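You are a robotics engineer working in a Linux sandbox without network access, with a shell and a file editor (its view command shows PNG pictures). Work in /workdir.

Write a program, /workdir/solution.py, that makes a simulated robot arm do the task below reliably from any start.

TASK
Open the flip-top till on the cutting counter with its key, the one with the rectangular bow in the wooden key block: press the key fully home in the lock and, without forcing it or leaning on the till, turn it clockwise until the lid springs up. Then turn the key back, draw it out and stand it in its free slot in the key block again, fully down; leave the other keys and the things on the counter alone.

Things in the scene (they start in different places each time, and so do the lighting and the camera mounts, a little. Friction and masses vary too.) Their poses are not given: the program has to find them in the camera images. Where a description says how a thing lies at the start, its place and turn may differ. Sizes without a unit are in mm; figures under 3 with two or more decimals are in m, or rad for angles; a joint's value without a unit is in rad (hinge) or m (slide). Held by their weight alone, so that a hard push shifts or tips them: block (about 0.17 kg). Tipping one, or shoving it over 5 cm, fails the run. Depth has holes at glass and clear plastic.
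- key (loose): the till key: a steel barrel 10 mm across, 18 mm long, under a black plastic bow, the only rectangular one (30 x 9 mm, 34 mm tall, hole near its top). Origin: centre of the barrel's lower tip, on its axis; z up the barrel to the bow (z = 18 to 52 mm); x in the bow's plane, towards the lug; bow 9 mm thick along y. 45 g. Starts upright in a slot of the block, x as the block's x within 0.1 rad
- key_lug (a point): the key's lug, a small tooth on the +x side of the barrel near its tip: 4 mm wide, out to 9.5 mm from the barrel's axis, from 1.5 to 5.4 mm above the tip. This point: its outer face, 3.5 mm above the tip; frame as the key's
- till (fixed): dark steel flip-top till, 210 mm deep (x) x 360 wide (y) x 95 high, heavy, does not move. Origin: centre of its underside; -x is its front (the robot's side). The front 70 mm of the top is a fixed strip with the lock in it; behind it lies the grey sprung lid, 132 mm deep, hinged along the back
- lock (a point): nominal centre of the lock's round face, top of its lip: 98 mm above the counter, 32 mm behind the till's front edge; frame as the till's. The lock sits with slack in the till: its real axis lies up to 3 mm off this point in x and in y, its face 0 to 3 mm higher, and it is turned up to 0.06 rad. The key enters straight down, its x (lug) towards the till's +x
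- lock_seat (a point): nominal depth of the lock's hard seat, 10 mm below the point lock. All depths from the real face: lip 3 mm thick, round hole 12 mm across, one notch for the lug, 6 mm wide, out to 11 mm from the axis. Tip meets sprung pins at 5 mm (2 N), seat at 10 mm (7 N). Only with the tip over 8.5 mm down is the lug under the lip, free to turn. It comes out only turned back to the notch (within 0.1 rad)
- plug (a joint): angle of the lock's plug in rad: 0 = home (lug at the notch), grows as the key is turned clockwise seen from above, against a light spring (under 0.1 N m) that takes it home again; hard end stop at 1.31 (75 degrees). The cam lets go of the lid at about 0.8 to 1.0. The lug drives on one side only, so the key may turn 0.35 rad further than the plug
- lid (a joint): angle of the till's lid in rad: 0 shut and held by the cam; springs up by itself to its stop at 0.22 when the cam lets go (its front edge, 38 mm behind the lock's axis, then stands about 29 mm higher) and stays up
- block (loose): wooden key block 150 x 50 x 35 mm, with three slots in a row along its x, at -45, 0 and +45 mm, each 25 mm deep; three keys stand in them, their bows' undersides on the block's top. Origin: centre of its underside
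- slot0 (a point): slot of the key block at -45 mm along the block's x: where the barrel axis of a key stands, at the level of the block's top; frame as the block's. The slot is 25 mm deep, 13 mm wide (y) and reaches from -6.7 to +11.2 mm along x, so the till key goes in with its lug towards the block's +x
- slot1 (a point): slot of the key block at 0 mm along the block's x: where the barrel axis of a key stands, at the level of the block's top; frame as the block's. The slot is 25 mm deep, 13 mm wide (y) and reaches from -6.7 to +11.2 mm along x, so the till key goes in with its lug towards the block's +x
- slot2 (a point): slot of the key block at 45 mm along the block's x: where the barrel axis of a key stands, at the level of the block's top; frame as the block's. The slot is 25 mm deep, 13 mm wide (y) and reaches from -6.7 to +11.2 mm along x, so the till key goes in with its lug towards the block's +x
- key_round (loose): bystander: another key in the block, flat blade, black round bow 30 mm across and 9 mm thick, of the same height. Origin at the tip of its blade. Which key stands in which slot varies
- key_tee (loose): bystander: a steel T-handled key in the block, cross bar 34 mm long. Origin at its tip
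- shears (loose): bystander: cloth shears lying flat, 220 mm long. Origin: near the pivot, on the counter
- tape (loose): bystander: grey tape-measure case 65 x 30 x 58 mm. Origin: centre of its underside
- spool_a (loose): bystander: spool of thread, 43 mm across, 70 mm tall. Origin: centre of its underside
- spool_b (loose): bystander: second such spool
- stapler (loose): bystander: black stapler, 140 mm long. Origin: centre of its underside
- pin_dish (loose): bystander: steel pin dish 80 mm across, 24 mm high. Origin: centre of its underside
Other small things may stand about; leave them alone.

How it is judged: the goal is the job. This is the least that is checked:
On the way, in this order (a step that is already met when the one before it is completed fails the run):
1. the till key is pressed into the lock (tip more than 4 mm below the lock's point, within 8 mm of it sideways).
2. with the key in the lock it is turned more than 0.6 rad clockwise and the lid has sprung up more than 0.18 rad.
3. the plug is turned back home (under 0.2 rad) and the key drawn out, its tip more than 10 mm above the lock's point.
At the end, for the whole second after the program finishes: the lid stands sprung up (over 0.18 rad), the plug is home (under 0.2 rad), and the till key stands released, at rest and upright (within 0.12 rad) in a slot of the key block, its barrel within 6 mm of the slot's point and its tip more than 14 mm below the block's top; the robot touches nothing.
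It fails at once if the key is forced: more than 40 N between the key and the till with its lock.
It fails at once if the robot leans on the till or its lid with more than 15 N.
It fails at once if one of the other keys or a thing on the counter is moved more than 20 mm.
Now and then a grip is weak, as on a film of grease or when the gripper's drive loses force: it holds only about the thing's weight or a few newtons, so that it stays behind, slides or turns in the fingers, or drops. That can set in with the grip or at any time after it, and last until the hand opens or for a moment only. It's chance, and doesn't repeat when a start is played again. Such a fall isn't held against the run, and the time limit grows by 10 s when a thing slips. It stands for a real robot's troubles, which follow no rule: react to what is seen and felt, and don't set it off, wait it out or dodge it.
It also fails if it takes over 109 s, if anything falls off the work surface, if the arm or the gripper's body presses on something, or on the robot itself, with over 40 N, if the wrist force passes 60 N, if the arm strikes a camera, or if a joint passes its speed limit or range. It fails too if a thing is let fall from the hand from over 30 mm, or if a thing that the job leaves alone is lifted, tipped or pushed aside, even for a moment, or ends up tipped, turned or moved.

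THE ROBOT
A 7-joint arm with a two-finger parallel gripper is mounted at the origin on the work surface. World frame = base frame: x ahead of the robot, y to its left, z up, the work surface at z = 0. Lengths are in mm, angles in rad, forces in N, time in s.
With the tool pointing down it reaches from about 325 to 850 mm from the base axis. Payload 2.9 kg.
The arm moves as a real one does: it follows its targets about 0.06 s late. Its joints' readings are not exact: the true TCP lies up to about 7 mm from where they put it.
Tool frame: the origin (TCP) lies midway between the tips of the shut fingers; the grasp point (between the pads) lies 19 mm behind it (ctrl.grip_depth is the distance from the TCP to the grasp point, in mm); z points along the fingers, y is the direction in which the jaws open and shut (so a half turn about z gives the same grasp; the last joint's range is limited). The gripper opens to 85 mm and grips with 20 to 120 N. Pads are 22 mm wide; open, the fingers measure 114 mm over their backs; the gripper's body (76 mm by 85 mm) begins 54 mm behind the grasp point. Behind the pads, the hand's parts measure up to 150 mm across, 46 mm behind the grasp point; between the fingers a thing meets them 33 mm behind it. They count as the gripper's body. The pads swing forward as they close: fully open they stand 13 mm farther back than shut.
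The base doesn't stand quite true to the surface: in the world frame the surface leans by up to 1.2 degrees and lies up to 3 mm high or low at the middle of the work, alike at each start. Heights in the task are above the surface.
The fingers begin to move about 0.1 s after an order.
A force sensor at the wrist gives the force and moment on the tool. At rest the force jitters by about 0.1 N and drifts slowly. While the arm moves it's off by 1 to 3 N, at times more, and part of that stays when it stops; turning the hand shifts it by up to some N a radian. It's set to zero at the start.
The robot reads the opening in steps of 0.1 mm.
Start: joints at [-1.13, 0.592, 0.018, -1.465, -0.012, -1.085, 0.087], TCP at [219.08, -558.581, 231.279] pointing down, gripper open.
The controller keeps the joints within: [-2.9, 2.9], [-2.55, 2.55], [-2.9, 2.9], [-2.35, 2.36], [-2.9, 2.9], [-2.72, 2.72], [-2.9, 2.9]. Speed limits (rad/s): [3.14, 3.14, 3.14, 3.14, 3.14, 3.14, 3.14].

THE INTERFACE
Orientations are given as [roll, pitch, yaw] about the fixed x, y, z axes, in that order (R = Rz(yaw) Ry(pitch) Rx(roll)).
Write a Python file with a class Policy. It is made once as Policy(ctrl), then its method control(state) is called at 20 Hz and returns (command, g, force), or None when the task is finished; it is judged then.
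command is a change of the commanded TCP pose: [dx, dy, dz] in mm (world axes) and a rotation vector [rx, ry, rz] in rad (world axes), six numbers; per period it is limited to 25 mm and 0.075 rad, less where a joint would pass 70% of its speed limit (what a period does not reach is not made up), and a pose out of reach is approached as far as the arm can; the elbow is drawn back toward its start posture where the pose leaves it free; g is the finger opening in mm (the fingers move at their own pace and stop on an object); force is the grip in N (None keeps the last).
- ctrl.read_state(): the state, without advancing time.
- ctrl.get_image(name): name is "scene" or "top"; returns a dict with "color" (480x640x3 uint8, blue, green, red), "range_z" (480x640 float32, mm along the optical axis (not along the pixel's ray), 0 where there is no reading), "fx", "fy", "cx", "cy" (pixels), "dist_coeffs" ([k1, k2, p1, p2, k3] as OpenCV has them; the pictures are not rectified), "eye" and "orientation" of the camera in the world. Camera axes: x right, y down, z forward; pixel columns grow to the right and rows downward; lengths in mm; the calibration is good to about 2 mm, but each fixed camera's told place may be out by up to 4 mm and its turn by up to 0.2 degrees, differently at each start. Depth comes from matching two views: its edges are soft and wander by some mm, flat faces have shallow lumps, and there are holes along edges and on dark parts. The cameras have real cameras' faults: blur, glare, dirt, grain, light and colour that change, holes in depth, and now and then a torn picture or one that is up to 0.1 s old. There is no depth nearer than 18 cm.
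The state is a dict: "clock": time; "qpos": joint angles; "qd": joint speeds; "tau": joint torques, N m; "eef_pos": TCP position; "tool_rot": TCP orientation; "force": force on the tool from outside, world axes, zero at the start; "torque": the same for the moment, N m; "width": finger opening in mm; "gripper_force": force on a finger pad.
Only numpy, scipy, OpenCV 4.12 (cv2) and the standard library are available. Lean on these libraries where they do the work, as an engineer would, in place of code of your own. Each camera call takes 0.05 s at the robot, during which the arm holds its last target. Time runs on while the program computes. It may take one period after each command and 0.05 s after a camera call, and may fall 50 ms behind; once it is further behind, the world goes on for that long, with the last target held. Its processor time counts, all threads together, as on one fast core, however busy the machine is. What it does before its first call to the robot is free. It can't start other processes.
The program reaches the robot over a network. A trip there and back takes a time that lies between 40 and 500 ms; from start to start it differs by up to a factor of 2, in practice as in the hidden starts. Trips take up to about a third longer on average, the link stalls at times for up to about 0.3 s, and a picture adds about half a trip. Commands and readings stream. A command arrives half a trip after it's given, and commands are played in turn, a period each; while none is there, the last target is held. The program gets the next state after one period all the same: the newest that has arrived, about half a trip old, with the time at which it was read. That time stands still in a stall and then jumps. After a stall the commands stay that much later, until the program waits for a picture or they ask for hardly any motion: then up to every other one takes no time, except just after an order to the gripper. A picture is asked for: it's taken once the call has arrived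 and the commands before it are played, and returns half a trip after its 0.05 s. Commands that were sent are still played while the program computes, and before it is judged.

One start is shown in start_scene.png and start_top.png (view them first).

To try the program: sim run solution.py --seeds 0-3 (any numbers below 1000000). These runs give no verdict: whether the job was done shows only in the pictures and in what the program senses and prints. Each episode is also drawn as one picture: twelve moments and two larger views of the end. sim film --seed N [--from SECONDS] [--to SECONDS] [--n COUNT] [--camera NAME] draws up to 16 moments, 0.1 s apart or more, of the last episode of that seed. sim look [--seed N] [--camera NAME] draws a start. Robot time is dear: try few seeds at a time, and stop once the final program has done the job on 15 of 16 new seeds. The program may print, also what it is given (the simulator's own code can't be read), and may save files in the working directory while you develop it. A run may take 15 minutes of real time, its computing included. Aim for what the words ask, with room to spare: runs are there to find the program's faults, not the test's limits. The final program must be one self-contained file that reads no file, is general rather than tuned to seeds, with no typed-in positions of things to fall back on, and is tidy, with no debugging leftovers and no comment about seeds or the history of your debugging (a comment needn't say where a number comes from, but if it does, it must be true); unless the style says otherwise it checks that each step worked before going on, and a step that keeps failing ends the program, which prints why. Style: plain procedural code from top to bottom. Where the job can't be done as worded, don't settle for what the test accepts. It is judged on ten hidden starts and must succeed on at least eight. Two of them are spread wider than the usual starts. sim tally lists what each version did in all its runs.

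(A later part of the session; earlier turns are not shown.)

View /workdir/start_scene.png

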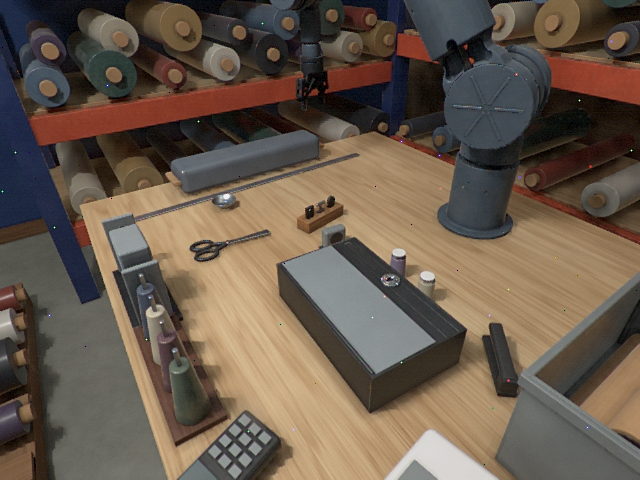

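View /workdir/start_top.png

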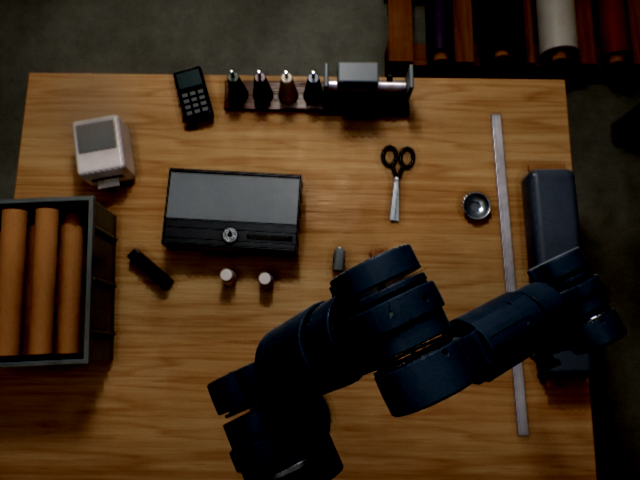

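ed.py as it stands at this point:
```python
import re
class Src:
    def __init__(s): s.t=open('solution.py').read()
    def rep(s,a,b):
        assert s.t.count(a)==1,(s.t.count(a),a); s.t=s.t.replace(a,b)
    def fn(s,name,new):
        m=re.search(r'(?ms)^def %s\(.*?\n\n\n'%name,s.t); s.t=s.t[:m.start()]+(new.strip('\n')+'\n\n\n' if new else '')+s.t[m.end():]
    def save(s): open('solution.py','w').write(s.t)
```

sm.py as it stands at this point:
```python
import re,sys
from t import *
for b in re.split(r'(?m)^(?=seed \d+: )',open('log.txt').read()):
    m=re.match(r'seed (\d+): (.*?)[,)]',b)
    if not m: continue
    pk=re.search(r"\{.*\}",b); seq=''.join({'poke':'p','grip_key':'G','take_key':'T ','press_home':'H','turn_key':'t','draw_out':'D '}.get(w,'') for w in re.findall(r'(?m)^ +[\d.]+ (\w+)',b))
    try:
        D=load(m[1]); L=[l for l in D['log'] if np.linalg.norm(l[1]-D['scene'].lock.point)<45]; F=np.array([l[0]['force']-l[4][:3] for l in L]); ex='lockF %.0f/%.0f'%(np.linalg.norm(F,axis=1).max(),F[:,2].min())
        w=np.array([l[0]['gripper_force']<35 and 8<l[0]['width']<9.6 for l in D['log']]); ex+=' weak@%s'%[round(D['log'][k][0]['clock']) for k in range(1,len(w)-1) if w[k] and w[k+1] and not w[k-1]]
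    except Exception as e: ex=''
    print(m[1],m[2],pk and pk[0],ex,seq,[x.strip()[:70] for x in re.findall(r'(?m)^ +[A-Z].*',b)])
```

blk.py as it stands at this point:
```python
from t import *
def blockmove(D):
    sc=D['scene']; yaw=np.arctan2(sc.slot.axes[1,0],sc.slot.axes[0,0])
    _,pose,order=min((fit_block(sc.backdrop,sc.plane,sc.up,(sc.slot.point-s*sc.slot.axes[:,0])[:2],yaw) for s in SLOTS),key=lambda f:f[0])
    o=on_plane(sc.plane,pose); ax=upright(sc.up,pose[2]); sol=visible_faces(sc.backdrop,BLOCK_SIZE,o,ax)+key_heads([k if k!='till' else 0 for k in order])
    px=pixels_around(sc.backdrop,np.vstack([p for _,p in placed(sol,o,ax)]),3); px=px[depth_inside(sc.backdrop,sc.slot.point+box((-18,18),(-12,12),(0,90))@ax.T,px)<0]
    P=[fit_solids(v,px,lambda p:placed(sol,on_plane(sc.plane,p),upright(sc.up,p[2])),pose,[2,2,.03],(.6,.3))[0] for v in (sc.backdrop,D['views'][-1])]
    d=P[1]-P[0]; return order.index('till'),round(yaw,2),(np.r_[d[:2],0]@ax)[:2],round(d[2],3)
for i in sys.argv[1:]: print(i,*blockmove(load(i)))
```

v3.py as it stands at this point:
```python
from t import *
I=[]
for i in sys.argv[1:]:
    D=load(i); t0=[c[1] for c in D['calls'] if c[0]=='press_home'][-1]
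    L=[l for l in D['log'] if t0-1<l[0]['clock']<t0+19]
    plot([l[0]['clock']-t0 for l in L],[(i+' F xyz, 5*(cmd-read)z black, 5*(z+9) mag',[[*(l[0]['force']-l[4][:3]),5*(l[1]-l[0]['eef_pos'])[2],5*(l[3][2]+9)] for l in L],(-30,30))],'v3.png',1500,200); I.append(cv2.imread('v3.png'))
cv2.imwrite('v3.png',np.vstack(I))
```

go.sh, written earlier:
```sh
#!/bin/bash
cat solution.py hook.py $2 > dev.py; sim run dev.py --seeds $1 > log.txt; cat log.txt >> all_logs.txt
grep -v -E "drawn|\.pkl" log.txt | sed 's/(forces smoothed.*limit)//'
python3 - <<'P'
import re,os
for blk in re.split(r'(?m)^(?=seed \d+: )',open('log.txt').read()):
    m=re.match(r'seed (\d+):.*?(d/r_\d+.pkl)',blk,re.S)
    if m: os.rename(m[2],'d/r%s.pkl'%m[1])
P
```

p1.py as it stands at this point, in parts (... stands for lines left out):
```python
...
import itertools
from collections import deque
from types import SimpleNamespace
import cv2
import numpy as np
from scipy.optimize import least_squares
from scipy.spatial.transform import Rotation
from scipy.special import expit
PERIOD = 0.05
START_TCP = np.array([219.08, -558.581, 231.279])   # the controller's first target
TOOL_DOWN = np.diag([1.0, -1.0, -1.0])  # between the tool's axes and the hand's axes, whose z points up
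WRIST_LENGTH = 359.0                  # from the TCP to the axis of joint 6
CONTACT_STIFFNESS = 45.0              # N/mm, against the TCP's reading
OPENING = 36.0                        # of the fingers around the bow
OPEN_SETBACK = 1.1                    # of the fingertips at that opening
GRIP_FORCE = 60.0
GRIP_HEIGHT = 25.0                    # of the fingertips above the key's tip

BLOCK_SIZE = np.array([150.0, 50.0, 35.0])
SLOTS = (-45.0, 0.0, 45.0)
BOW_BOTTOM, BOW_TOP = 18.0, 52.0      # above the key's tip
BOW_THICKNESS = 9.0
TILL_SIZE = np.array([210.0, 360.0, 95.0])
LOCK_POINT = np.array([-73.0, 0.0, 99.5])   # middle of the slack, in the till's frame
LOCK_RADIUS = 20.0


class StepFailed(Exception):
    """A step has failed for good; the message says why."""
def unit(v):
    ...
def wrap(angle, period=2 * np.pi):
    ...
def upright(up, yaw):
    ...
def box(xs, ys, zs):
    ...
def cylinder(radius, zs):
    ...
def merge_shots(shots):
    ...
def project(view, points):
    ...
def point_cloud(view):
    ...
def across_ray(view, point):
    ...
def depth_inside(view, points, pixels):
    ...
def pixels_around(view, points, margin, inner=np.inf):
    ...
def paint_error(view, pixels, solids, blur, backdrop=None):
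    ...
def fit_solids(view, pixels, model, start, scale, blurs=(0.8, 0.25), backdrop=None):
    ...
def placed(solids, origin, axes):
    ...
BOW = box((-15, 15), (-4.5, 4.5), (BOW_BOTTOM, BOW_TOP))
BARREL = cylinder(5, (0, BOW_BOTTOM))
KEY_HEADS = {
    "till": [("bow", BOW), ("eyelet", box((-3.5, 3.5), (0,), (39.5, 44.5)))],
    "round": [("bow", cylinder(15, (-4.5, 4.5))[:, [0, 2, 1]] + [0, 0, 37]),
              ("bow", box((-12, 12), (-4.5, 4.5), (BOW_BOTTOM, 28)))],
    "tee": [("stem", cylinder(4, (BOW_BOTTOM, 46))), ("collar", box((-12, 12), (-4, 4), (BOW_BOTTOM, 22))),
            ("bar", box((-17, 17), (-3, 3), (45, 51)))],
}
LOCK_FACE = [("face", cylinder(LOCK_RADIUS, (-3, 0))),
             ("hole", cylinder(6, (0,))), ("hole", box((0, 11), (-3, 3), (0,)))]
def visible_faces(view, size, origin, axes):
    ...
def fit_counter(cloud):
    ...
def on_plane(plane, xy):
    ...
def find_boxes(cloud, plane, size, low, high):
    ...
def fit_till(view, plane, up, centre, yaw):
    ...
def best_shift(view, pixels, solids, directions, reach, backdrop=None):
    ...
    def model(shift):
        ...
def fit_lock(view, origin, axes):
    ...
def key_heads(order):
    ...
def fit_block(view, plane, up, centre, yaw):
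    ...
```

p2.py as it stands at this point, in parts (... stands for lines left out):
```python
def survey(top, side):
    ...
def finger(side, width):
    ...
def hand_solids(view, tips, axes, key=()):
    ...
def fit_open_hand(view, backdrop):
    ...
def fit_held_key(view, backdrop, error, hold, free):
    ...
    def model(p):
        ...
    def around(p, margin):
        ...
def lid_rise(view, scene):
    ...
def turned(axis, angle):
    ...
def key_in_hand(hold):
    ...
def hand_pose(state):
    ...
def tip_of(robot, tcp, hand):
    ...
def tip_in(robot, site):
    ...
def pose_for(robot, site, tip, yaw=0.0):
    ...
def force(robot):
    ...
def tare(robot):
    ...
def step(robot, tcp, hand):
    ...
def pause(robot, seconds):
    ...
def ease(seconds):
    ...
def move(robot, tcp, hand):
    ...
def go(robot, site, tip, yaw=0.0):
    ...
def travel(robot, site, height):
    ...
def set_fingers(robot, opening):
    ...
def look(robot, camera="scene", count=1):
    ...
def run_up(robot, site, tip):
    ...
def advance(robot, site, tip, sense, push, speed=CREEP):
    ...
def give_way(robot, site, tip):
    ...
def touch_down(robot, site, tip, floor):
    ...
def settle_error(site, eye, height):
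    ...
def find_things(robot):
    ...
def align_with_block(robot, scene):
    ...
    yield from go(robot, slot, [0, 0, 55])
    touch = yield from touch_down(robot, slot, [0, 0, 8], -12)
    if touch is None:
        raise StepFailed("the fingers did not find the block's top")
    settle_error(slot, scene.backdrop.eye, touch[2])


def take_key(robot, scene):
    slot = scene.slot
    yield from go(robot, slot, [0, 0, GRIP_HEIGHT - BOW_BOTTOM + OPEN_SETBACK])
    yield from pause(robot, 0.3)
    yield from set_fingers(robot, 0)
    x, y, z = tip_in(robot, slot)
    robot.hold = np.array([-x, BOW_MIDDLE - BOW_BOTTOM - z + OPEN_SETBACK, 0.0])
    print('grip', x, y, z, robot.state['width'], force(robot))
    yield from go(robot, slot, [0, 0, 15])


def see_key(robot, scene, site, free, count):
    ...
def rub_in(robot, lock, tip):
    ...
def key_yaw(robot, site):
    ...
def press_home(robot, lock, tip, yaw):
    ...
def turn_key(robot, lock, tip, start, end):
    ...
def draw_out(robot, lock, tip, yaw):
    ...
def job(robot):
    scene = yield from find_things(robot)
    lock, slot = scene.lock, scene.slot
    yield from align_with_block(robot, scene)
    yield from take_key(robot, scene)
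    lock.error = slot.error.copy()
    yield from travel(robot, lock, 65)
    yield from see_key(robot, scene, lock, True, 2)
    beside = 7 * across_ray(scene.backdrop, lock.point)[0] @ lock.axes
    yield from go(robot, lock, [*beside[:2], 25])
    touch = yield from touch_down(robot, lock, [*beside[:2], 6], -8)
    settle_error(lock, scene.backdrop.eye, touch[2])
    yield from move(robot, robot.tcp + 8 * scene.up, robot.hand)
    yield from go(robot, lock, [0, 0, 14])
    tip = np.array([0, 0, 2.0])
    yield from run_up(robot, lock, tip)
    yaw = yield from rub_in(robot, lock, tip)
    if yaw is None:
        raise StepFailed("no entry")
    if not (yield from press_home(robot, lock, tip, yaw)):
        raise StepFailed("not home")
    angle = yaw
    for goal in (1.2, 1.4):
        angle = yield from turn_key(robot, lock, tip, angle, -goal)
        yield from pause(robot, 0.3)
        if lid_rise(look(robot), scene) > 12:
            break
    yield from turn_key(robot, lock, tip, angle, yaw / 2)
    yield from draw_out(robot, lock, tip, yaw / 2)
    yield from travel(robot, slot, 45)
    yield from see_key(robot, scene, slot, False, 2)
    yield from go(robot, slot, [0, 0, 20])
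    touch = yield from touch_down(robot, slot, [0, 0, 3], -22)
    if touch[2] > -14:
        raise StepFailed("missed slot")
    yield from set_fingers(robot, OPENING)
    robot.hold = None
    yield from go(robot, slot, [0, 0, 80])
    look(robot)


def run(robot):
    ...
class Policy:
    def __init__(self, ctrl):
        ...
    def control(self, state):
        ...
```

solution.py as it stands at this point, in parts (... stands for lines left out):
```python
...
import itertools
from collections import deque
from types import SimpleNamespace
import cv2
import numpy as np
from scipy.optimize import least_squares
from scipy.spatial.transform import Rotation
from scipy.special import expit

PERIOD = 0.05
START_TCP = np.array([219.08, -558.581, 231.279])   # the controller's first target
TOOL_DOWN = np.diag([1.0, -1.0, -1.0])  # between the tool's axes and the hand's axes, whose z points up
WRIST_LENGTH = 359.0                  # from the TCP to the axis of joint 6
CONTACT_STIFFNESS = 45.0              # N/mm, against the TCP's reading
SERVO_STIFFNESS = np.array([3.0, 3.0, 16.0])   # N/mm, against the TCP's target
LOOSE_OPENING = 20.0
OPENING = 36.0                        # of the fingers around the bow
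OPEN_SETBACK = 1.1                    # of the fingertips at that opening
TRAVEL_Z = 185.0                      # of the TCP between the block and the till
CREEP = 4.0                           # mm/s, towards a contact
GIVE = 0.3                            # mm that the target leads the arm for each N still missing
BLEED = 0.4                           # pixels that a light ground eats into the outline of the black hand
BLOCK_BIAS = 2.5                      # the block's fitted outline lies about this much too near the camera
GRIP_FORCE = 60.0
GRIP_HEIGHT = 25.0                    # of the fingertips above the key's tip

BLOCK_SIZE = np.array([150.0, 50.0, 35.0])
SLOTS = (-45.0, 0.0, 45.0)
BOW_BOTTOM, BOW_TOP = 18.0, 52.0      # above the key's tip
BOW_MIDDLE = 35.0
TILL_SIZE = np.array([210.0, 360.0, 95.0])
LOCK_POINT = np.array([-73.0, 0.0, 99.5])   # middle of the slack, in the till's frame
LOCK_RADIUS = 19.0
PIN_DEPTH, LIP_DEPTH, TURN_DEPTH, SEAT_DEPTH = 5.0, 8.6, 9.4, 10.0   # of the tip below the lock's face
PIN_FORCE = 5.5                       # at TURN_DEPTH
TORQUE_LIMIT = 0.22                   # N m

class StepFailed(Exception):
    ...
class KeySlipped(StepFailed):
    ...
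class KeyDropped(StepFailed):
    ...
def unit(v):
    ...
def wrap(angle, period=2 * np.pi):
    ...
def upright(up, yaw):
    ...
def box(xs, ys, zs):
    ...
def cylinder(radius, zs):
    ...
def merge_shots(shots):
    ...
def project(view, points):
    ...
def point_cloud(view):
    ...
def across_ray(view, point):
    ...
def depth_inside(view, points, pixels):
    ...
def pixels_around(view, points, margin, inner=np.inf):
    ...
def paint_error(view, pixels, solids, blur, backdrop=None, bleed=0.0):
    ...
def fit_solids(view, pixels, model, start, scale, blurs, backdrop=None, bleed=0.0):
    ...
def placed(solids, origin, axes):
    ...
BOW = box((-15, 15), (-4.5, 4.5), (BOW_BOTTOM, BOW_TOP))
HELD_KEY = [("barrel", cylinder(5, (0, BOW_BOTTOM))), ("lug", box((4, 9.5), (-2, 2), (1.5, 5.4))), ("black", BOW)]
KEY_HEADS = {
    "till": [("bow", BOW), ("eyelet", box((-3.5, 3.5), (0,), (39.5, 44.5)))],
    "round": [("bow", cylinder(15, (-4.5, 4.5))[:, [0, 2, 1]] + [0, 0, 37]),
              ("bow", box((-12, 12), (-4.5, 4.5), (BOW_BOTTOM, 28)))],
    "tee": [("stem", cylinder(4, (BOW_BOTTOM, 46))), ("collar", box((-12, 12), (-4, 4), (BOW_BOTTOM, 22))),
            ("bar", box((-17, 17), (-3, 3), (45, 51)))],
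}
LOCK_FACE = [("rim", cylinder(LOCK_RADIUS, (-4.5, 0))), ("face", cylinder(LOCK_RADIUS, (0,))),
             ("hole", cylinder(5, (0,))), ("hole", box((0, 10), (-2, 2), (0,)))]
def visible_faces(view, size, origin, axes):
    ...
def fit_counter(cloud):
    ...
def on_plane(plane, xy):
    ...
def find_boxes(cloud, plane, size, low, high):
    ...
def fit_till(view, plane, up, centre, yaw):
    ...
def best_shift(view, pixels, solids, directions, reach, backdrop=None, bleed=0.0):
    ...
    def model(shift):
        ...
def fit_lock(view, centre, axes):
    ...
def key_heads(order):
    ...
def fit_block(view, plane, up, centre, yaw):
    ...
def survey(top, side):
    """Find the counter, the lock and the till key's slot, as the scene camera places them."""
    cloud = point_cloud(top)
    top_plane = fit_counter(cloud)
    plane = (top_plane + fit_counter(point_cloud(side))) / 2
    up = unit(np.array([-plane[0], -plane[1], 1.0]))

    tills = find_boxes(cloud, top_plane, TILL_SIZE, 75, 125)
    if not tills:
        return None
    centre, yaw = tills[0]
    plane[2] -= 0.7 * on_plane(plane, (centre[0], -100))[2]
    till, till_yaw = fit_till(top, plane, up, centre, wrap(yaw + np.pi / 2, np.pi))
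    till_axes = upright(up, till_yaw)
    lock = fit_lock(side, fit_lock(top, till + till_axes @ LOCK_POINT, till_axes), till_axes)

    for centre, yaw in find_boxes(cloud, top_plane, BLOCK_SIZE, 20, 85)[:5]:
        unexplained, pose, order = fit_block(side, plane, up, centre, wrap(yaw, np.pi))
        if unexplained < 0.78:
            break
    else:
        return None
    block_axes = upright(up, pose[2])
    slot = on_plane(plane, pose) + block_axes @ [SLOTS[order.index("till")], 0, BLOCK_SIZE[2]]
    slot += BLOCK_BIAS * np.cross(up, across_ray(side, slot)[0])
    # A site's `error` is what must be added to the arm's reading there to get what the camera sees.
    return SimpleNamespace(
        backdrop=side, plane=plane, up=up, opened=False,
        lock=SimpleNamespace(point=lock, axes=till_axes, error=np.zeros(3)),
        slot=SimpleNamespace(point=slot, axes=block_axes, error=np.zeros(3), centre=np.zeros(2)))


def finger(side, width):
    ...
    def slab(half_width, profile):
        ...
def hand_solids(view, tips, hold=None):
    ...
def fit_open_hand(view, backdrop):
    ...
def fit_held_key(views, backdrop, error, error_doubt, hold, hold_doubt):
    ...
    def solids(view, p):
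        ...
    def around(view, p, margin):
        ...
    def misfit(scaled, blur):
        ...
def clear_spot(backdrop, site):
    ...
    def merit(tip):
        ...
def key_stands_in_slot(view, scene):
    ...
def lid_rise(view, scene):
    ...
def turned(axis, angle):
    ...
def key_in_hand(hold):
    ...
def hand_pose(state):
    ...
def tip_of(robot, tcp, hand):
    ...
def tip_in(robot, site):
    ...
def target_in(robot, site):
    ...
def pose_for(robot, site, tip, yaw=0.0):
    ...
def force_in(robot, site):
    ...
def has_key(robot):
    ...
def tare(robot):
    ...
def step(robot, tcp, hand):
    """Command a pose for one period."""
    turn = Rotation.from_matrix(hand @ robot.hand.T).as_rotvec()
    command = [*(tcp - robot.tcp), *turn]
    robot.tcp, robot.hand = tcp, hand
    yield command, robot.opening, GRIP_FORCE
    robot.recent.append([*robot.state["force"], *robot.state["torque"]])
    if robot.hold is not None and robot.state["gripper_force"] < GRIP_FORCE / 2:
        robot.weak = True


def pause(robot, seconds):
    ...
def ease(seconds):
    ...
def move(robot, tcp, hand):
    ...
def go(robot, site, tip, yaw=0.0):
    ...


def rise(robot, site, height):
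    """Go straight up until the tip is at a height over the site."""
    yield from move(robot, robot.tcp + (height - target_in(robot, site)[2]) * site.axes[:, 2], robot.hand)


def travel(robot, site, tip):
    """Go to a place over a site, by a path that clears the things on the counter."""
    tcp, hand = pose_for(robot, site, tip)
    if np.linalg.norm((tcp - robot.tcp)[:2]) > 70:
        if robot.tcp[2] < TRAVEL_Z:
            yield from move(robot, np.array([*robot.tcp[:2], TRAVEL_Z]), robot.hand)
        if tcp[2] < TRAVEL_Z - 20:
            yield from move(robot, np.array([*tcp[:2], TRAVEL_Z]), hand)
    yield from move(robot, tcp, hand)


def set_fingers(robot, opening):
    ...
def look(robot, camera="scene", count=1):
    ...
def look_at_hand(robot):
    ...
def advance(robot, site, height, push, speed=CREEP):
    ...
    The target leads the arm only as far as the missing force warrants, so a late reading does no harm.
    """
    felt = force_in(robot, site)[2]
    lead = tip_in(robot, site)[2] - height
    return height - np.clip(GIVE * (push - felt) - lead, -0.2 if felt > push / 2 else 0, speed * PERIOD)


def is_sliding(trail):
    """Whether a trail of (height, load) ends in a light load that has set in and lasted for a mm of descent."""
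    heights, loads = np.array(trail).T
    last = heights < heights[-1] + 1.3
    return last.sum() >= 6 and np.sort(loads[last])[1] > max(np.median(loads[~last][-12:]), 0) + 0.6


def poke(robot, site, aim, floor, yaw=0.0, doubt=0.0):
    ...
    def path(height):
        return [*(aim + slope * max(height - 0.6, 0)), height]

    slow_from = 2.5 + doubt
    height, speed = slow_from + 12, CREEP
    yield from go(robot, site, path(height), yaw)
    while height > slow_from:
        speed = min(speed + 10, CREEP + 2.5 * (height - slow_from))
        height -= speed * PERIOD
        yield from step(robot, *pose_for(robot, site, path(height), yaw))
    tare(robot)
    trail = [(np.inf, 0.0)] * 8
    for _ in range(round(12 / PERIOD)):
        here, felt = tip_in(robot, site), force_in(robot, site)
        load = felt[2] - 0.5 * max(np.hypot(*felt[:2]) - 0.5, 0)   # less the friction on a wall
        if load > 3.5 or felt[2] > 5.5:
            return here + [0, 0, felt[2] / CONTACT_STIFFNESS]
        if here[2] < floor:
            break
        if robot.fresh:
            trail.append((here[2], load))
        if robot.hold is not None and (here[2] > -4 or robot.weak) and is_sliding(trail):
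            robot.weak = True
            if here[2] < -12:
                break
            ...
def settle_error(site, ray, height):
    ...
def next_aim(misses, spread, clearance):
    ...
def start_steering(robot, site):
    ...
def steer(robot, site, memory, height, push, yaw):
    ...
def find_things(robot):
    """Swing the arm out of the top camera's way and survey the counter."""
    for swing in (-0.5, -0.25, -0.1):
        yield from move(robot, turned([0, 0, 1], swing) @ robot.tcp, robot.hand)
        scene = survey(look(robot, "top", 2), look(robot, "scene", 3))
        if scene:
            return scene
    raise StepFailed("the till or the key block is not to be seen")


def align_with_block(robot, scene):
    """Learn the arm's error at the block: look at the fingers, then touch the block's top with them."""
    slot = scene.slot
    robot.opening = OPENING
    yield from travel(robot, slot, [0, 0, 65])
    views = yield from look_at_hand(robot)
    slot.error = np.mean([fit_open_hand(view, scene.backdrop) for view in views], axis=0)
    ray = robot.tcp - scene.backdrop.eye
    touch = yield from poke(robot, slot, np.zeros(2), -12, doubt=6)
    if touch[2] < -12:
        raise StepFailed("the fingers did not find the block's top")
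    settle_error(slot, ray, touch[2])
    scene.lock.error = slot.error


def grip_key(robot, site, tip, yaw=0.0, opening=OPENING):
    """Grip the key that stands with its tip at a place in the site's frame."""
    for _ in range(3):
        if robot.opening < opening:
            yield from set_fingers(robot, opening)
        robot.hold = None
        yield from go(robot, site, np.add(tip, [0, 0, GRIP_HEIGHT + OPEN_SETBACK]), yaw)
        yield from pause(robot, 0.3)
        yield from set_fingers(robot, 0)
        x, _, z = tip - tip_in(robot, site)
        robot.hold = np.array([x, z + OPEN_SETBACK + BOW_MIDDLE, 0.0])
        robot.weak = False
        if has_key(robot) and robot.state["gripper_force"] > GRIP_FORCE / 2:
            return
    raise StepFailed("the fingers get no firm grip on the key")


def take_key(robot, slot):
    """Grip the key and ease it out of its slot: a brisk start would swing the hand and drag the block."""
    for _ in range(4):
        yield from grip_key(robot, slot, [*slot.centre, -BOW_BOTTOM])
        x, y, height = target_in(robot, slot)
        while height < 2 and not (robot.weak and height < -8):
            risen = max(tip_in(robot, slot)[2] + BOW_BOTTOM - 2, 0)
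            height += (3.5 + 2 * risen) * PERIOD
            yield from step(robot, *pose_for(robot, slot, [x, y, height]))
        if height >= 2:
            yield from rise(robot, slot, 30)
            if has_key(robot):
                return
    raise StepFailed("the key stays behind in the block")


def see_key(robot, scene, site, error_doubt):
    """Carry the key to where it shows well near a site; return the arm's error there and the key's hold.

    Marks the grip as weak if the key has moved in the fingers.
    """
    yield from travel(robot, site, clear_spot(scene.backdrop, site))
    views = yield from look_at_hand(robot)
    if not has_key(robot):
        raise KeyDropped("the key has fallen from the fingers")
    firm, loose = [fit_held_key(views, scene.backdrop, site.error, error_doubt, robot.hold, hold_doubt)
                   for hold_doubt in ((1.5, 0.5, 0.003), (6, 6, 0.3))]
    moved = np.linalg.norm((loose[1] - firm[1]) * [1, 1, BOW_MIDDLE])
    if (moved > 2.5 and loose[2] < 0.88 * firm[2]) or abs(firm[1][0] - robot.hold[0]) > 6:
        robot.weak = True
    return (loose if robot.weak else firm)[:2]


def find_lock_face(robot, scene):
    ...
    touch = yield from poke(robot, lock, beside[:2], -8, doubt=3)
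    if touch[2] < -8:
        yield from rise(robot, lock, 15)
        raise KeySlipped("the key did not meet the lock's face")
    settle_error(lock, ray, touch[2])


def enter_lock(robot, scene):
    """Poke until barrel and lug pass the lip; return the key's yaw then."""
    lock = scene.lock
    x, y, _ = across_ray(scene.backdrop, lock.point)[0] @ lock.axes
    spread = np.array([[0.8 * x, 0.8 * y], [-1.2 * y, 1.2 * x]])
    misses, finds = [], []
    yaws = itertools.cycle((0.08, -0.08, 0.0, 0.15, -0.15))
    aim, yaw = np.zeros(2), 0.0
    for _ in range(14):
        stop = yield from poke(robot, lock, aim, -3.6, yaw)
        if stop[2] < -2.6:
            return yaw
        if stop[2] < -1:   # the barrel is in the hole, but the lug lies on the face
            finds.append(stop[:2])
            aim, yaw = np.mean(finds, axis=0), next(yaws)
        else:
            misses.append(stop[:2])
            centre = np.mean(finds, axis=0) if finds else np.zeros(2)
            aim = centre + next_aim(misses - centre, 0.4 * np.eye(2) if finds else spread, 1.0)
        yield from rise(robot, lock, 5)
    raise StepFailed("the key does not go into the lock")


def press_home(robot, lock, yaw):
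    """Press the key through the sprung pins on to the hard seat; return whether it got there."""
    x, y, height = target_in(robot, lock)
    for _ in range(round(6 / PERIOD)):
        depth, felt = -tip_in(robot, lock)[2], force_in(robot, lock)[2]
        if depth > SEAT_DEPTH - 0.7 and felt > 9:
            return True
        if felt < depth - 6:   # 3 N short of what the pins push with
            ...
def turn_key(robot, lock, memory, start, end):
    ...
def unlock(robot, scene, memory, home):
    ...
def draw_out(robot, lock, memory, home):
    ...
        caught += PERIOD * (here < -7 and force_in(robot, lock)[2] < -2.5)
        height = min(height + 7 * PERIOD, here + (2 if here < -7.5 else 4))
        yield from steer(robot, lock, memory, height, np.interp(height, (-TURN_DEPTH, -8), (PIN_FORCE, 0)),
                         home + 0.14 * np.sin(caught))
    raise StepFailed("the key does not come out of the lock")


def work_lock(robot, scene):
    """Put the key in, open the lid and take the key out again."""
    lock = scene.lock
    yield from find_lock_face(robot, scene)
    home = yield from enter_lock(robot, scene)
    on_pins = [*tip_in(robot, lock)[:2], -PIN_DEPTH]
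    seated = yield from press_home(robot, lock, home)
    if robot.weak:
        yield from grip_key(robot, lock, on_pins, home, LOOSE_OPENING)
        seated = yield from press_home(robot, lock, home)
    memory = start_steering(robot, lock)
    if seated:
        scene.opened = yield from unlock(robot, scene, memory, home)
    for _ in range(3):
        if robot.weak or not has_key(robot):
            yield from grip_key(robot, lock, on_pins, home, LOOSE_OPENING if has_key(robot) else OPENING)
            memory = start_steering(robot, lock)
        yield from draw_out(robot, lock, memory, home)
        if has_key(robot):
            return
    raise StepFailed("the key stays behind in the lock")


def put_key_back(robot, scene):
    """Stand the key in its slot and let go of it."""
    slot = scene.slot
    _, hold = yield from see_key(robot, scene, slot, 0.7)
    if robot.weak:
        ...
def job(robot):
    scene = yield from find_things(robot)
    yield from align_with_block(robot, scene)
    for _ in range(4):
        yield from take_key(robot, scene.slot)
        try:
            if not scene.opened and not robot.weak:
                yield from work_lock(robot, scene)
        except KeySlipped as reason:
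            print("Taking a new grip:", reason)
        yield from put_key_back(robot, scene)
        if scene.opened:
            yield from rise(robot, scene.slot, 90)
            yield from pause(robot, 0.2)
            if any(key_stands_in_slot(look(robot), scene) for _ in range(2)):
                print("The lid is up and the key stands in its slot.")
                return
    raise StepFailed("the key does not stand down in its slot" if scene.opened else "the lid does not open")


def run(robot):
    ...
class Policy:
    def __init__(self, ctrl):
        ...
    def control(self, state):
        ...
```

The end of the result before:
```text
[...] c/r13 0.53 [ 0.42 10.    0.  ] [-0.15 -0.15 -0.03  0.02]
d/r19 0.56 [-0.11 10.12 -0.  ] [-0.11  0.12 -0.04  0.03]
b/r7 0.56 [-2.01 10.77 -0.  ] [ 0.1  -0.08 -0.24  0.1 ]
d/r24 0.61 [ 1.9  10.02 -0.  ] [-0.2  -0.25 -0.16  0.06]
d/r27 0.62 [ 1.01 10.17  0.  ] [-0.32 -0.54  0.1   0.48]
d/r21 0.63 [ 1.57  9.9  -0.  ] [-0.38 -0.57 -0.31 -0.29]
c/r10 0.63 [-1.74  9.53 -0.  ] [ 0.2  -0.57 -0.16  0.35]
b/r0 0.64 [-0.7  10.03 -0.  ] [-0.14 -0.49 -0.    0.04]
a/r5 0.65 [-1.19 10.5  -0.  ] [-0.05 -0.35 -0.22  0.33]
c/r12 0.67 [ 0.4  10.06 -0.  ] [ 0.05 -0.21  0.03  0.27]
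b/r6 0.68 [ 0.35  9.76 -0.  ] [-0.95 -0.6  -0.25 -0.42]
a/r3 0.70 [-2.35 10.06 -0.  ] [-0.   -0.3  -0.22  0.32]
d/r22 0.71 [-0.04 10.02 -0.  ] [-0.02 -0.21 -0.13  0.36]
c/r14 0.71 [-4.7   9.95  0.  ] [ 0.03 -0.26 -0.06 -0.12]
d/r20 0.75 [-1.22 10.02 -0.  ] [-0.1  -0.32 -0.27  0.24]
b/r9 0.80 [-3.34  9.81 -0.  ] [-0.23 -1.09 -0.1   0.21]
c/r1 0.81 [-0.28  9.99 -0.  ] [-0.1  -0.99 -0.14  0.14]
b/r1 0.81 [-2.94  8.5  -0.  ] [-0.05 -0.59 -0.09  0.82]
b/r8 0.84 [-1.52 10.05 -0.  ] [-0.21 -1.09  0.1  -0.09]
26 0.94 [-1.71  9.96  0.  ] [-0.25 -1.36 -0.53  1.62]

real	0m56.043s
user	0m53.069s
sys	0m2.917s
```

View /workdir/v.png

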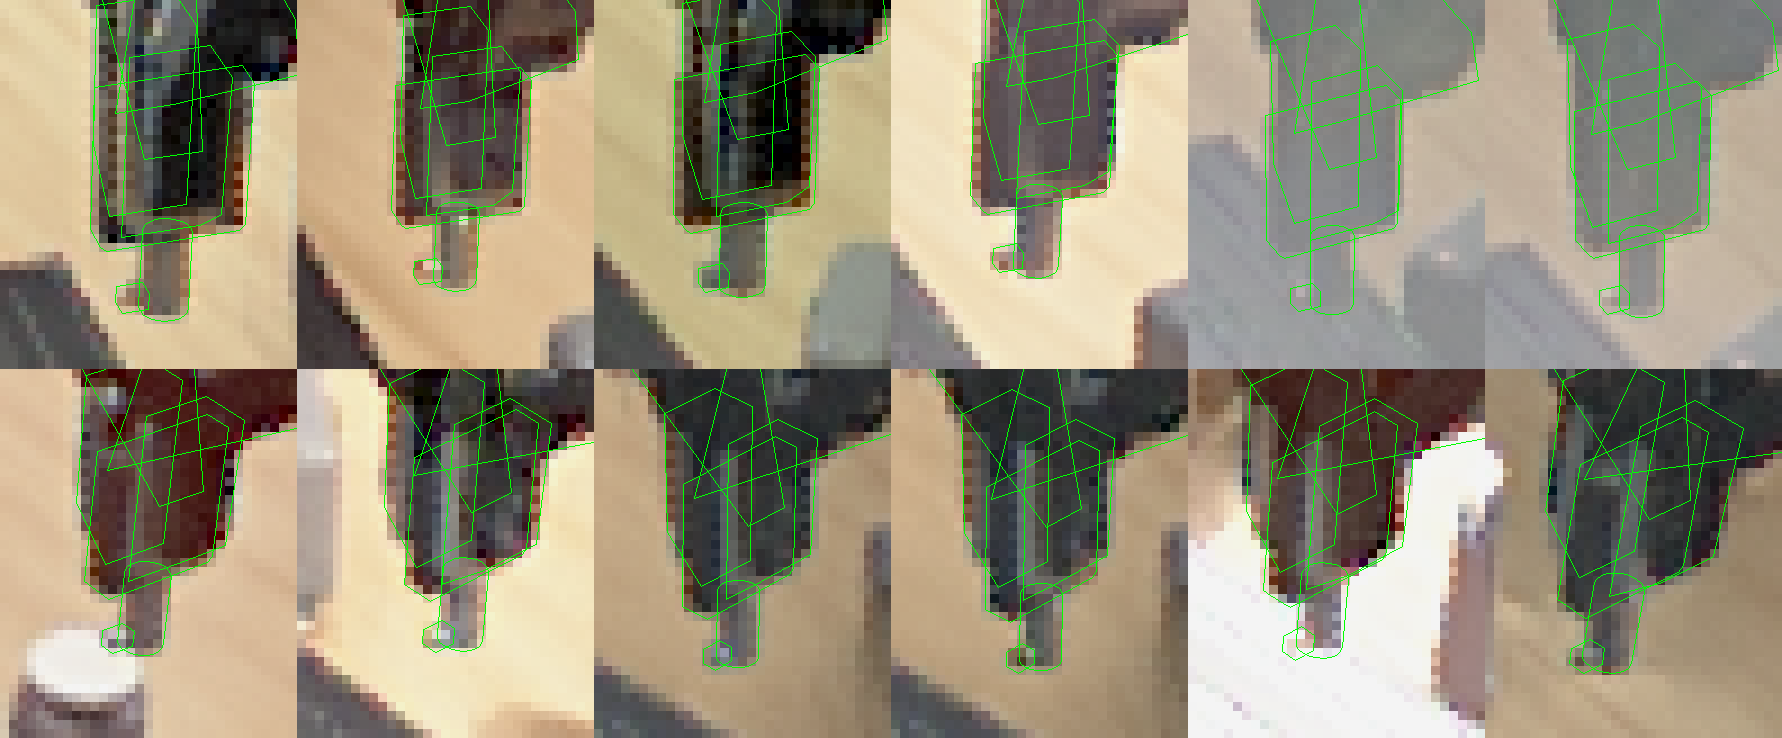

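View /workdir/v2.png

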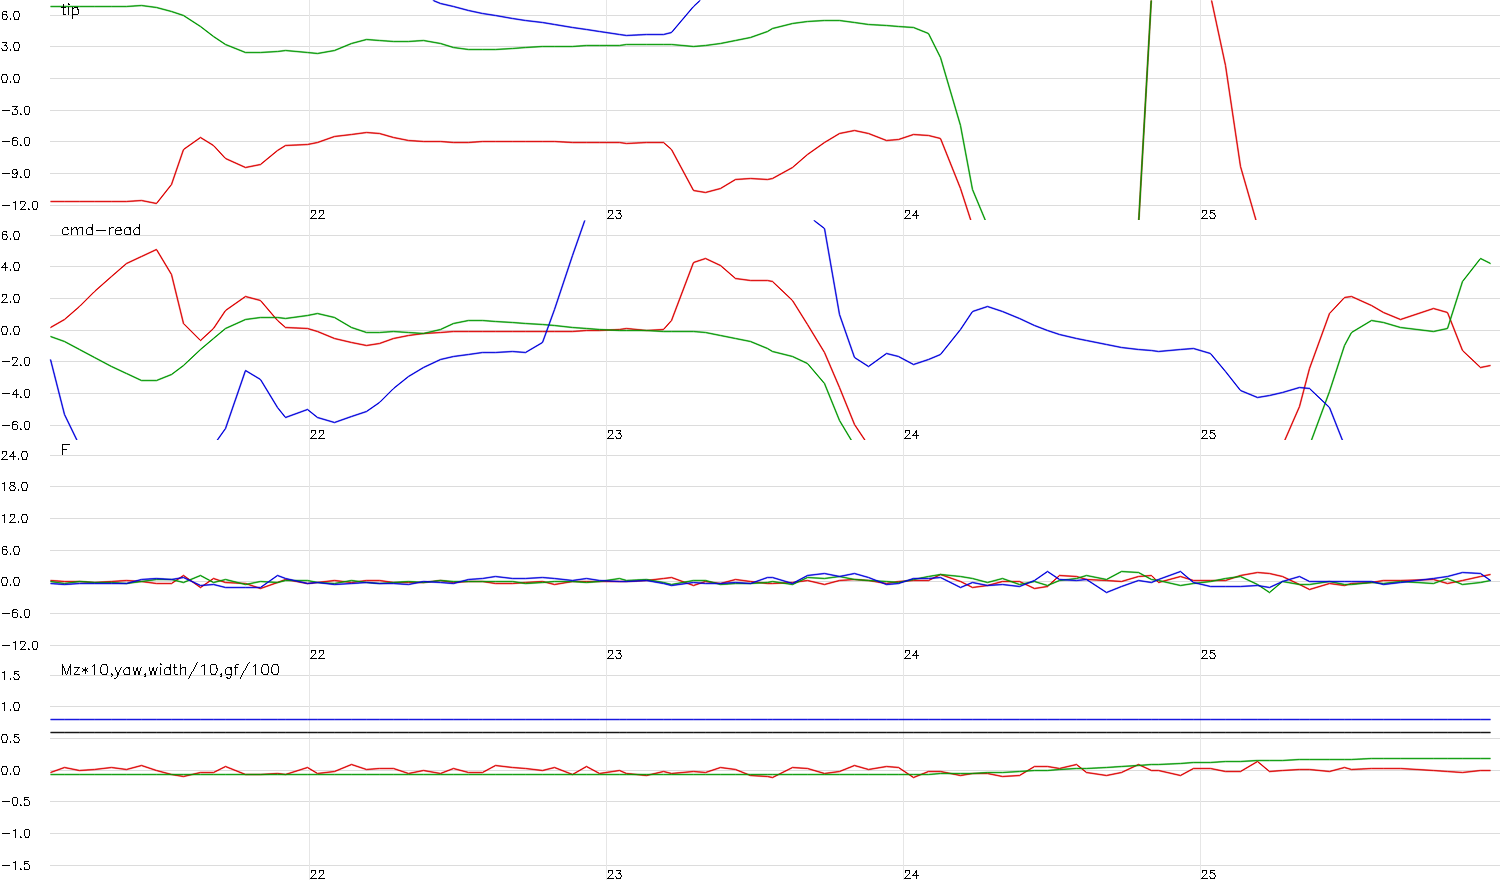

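```bash
cd /workdir; python3 - <<'E'
from ed import *
s=Src()
s.fn('is_sliding','''
def is_sliding(trail, least):
    """Whether a trail of (height, load) ends in a light load that has set in and lasted while the hand sank."""
    heights, loads = np.array(trail).T
    last = heights < heights[-1] + 1.3
    return last.sum() >= 6 and np.sort(loads[last])[1] > max(np.median(loads[~last][-12:]), 0) + least
''')
s.rep("(here[2] > -4 or robot.weak) and is_sliding(trail):","(abs(here[2]) < 4 or robot.weak) and is_sliding(trail, 0.6 if robot.weak else 1):")
s.rep("def travel(robot, site, tip):","def travel(robot, site, tip, yaw=0.0):")
s.rep("    tcp, hand = pose_for(robot, site, tip)\n","    tcp, hand = pose_for(robot, site, tip, yaw)\n")
s.rep("    yield from travel(robot, site, clear_spot(scene.backdrop, site))\n",'''    x, y, _ = (scene.backdrop.eye - site.point) @ site.axes
    askew = wrap(np.arctan2(x, y), np.pi)   # seen too near edge on, the bow is hidden by the fingers
    yield from travel(robot, site, clear_spot(scene.backdrop, site), np.clip(askew, -0.58, 0.58) - askew)
''')
s.rep('''    scene.lock.error = slot.error
''','''    yield from go(robot, slot, [0, 0, GRIP_HEIGHT + OPEN_SETBACK - BOW_BOTTOM])
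    bow_y = yield from feel_for_bow(robot, slot)
    slot.error = slot.error - bow_y * slot.axes[:, 1]
    scene.lock.error = slot.error
''')
s.rep('look at the fingers, then touch the block\'s top with them."""','look at the fingers, then feel for its top and for the bow."""')
s.rep('def align_with_block(','''def feel_for_bow(robot, slot):
    """Close the fingers slowly until a pad meets the bow; return where the bow's middle lies along y."""
    yield from set_fingers(robot, 26.0)
    tare(robot)
    bow_y = pressed = 0.0
    while robot.state["width"] > BOW_THICKNESS + 2 and robot.opening > 0:
        # So light a touch shows best as a moment at the wrist.
        moment = (robot.state["torque"] - robot.zero[3:]) @ slot.axes[:, 0]
        pressed = pressed + robot.fresh if abs(moment) > 0.07 else 0
        if pressed >= 2:
            bow_y = tip_in(robot, slot)[1] - np.sign(moment) * (robot.state["width"] - BOW_THICKNESS) / 2
            break
        robot.opening -= 9 * PERIOD
        yield from pause(robot, PERIOD)
    robot.opening = OPENING
    return bow_y


def align_with_block(''')
s.rep("BOW_MIDDLE = 35.0\n","BOW_THICKNESS = 9.0\n")
s.rep("BOW_BOTTOM, BOW_TOP = 18.0, 52.0      #","BOW_BOTTOM, BOW_MIDDLE, BOW_TOP = 18.0, 35.0, 52.0   #")
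s.rep("LOOSE_OPENING = 20.0\n","")
s.rep("yaw=0.0, opening=OPENING)","yaw=0.0)")
s.rep('''robot.opening < opening:
            yield from set_fingers(robot, opening)''','''robot.opening < OPENING:
            yield from set_fingers(robot, OPENING)''')
s.rep("def take_key(robot, slot):","def take_key(robot, scene):")
s.rep("take_key(robot, scene.slot)","take_key(robot, scene)")
s.rep('''drag the block."""
''','''drag the block."""
    slot = scene.slot
''')
s.rep('''            yield from rise(robot, slot, 30)
            if has_key(robot):
                return
''','''            yield from rise(robot, slot, 50)
            yield from pause(robot, 0.15)
            if has_key(robot):
                return
            if not key_stands_in_slot(look(robot, count=2), scene):
                raise StepFailed("the key has fallen from the fingers")
''')
s.rep("raise KeyDropped(","raise StepFailed(")
s.t=re.sub(r'class KeyDropped.*\n.*\n\n\n','',s.t)
s.rep("axes=till_axes, error=np.zeros(3))","axes=till_axes, error=np.zeros(3), centre=np.zeros(2))")
s.fn('enter_lock','''
def enter_lock(robot, scene):
    """Poke until barrel and lug pass the lip; return the key's yaw then."""
    lock = scene.lock
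    x, y, _ = across_ray(scene.backdrop, lock.point)[0] @ lock.axes
    spread = np.array([[0.7 * x, 0.7 * y], [-1.2 * y, 1.2 * x]])   # the camera is less sure along its view
    misses, finds = np.zeros((0, 2)), []
    yaws = itertools.cycle((0.07, -0.07, 0.0, 0.14, -0.14))
    aim, yaw = lock.centre, 0.0
    for _ in range(16):
        if robot.weak:
            yield from rise(robot, lock, 15)
            raise KeySlipped("the grip on the key is weak")
        stop = yield from poke(robot, lock, aim, -3.6, yaw)
        if stop[2] < -1:
            finds.append(stop[:2])
            lock.centre = np.mean(finds, axis=0)
            if stop[2] < -2.6:
                return yaw
            aim, yaw, spread = lock.centre, next(yaws), 0.4 * np.eye(2)   # the lug lies on the face
        else:
            misses = np.vstack([misses, stop[:2]])
            aim = lock.centre + next_aim(misses - lock.centre, spread, 1.0)
        yield from rise(robot, lock, 5)
    raise StepFailed("the key does not go into the lock")
''')
s.rep('''            robot.weak = True
            break
        height = advance(robot, lock''','''            robot.weak = True
        if robot.weak or (felt > 11 and depth < LIP_DEPTH):
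            break
        height = advance(robot, lock''')
s.fn('work_lock','''
def work_lock(robot, scene):
    """Put the key in, open the lid and take the key out again."""
    lock = scene.lock
    yield from find_lock_face(robot, scene)
    for _ in range(3):
        home = yield from enter_lock(robot, scene)
        seated = yield from press_home(robot, lock, home)
        memory = start_steering(robot, lock)
        if seated:
            scene.opened = yield from unlock(robot, scene, memory, home)
        yield from draw_out(robot, lock, memory, home)
        for _ in range(2):
            if not has_key(robot):
                yield from grip_key(robot, lock, [*lock.centre, -PIN_DEPTH], home)
                yield from draw_out(robot, lock, start_steering(robot, lock), home)
                robot.weak = True   # the key may have leaned in the lock
        if not has_key(robot):
            raise StepFailed("the key stays behind in the lock")
        if scene.opened:
            return
    raise StepFailed("the lid does not open")
''')
s.save()
E
sed -i "s/ grip_key take_key/ grip_key take_key feel_for_bow/" hook.py; ./go.sh 17,18,22,25,26,29,30,31 >/dev/null; python3 sm.py; grep feel_for log.txt; python3 blk.py 17 18 22 25 26 29 30 31; python3 v3.py 17 18 22 25 26 29 30
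```

View /workdir/v3.png

```text
17 ran (65.09 s {'wrist_N': 18.17, 'joint_speed': 0.32} lockF 19/-16 weak@[15] pGT ppHttD p ['The lid is up and the key stands in its slot.']
18 ran (68.41 s {'wrist_N': 23.46, 'joint_speed': 0.39} lockF 26/-16 weak@[17, 18] pGGT ppHttD p ['The lid is up and the key stands in its slot.']
22 ran (70.53 s {'wrist_N': 34.42, 'joint_speed': 0.32} lockF 34/-33 weak@[16, 19] pGGT ppHttD p ['The lid is up and the key stands in its slot.']
25 ran (66.59 s {'wrist_N': 22.95, 'joint_speed': 0.35} lockF 22/-22 weak@[15] pGT ppHttD p ['The lid is up and the key stands in its slot.']
26 ran (65.7 s {'wrist_N': 20.74, 'joint_speed': 0.3} lockF 21/-19 weak@[16] pGT ppHttD p ['The lid is up and the key stands in its slot.']
29 ran (84.19 s {'wrist_N': 25.81, 'joint_speed': 0.33} lockF 27/-25 weak@[15] pGT ppppppppppHttD p ['The lid is up and the key stands in its slot.']
30 ran (66.98 s {'wrist_N': 30.56, 'joint_speed': 0.25} lockF 30/-29 weak@[16] pGT ppHttD p ['The lid is up and the key stands in its slot.']
31 ran (68.16 s {'wrist_N': 25.33, 'joint_speed': 0.29} lockF 26/-23 weak@[16] pGT ppHttD p ['The lid is up and the key stands in its slot.']
    14.7 feel_for_bow 0.00 
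    16.4 feel_for_bow 0.00 
    15.6 feel_for_bow 0.00 
    15.2 feel_for_bow 0.00 
    16.1 feel_for_bow 0.00 
    14.6 feel_for_bow -2.20 
    16.2 feel_for_bow 0.00 
    15.9 feel_for_bow 0.00 
17 2 0.07 [0.09 0.04] -0.016
18 0 0.28 [-0.21 -1.04] -0.001
22 2 0.21 [-1.3   4.92] 0.101
25 0 0.18 [0.89 0.25] 0.012
26 2 -0.21 [-1.18 -4.49] -0.016
29 0 -0.06 [-0.71 -2.84] 0.049
30 1 -0.26 [-0.03  2.15] -0.014
31 0 -0.19 [0.75 2.41] 0.016
```

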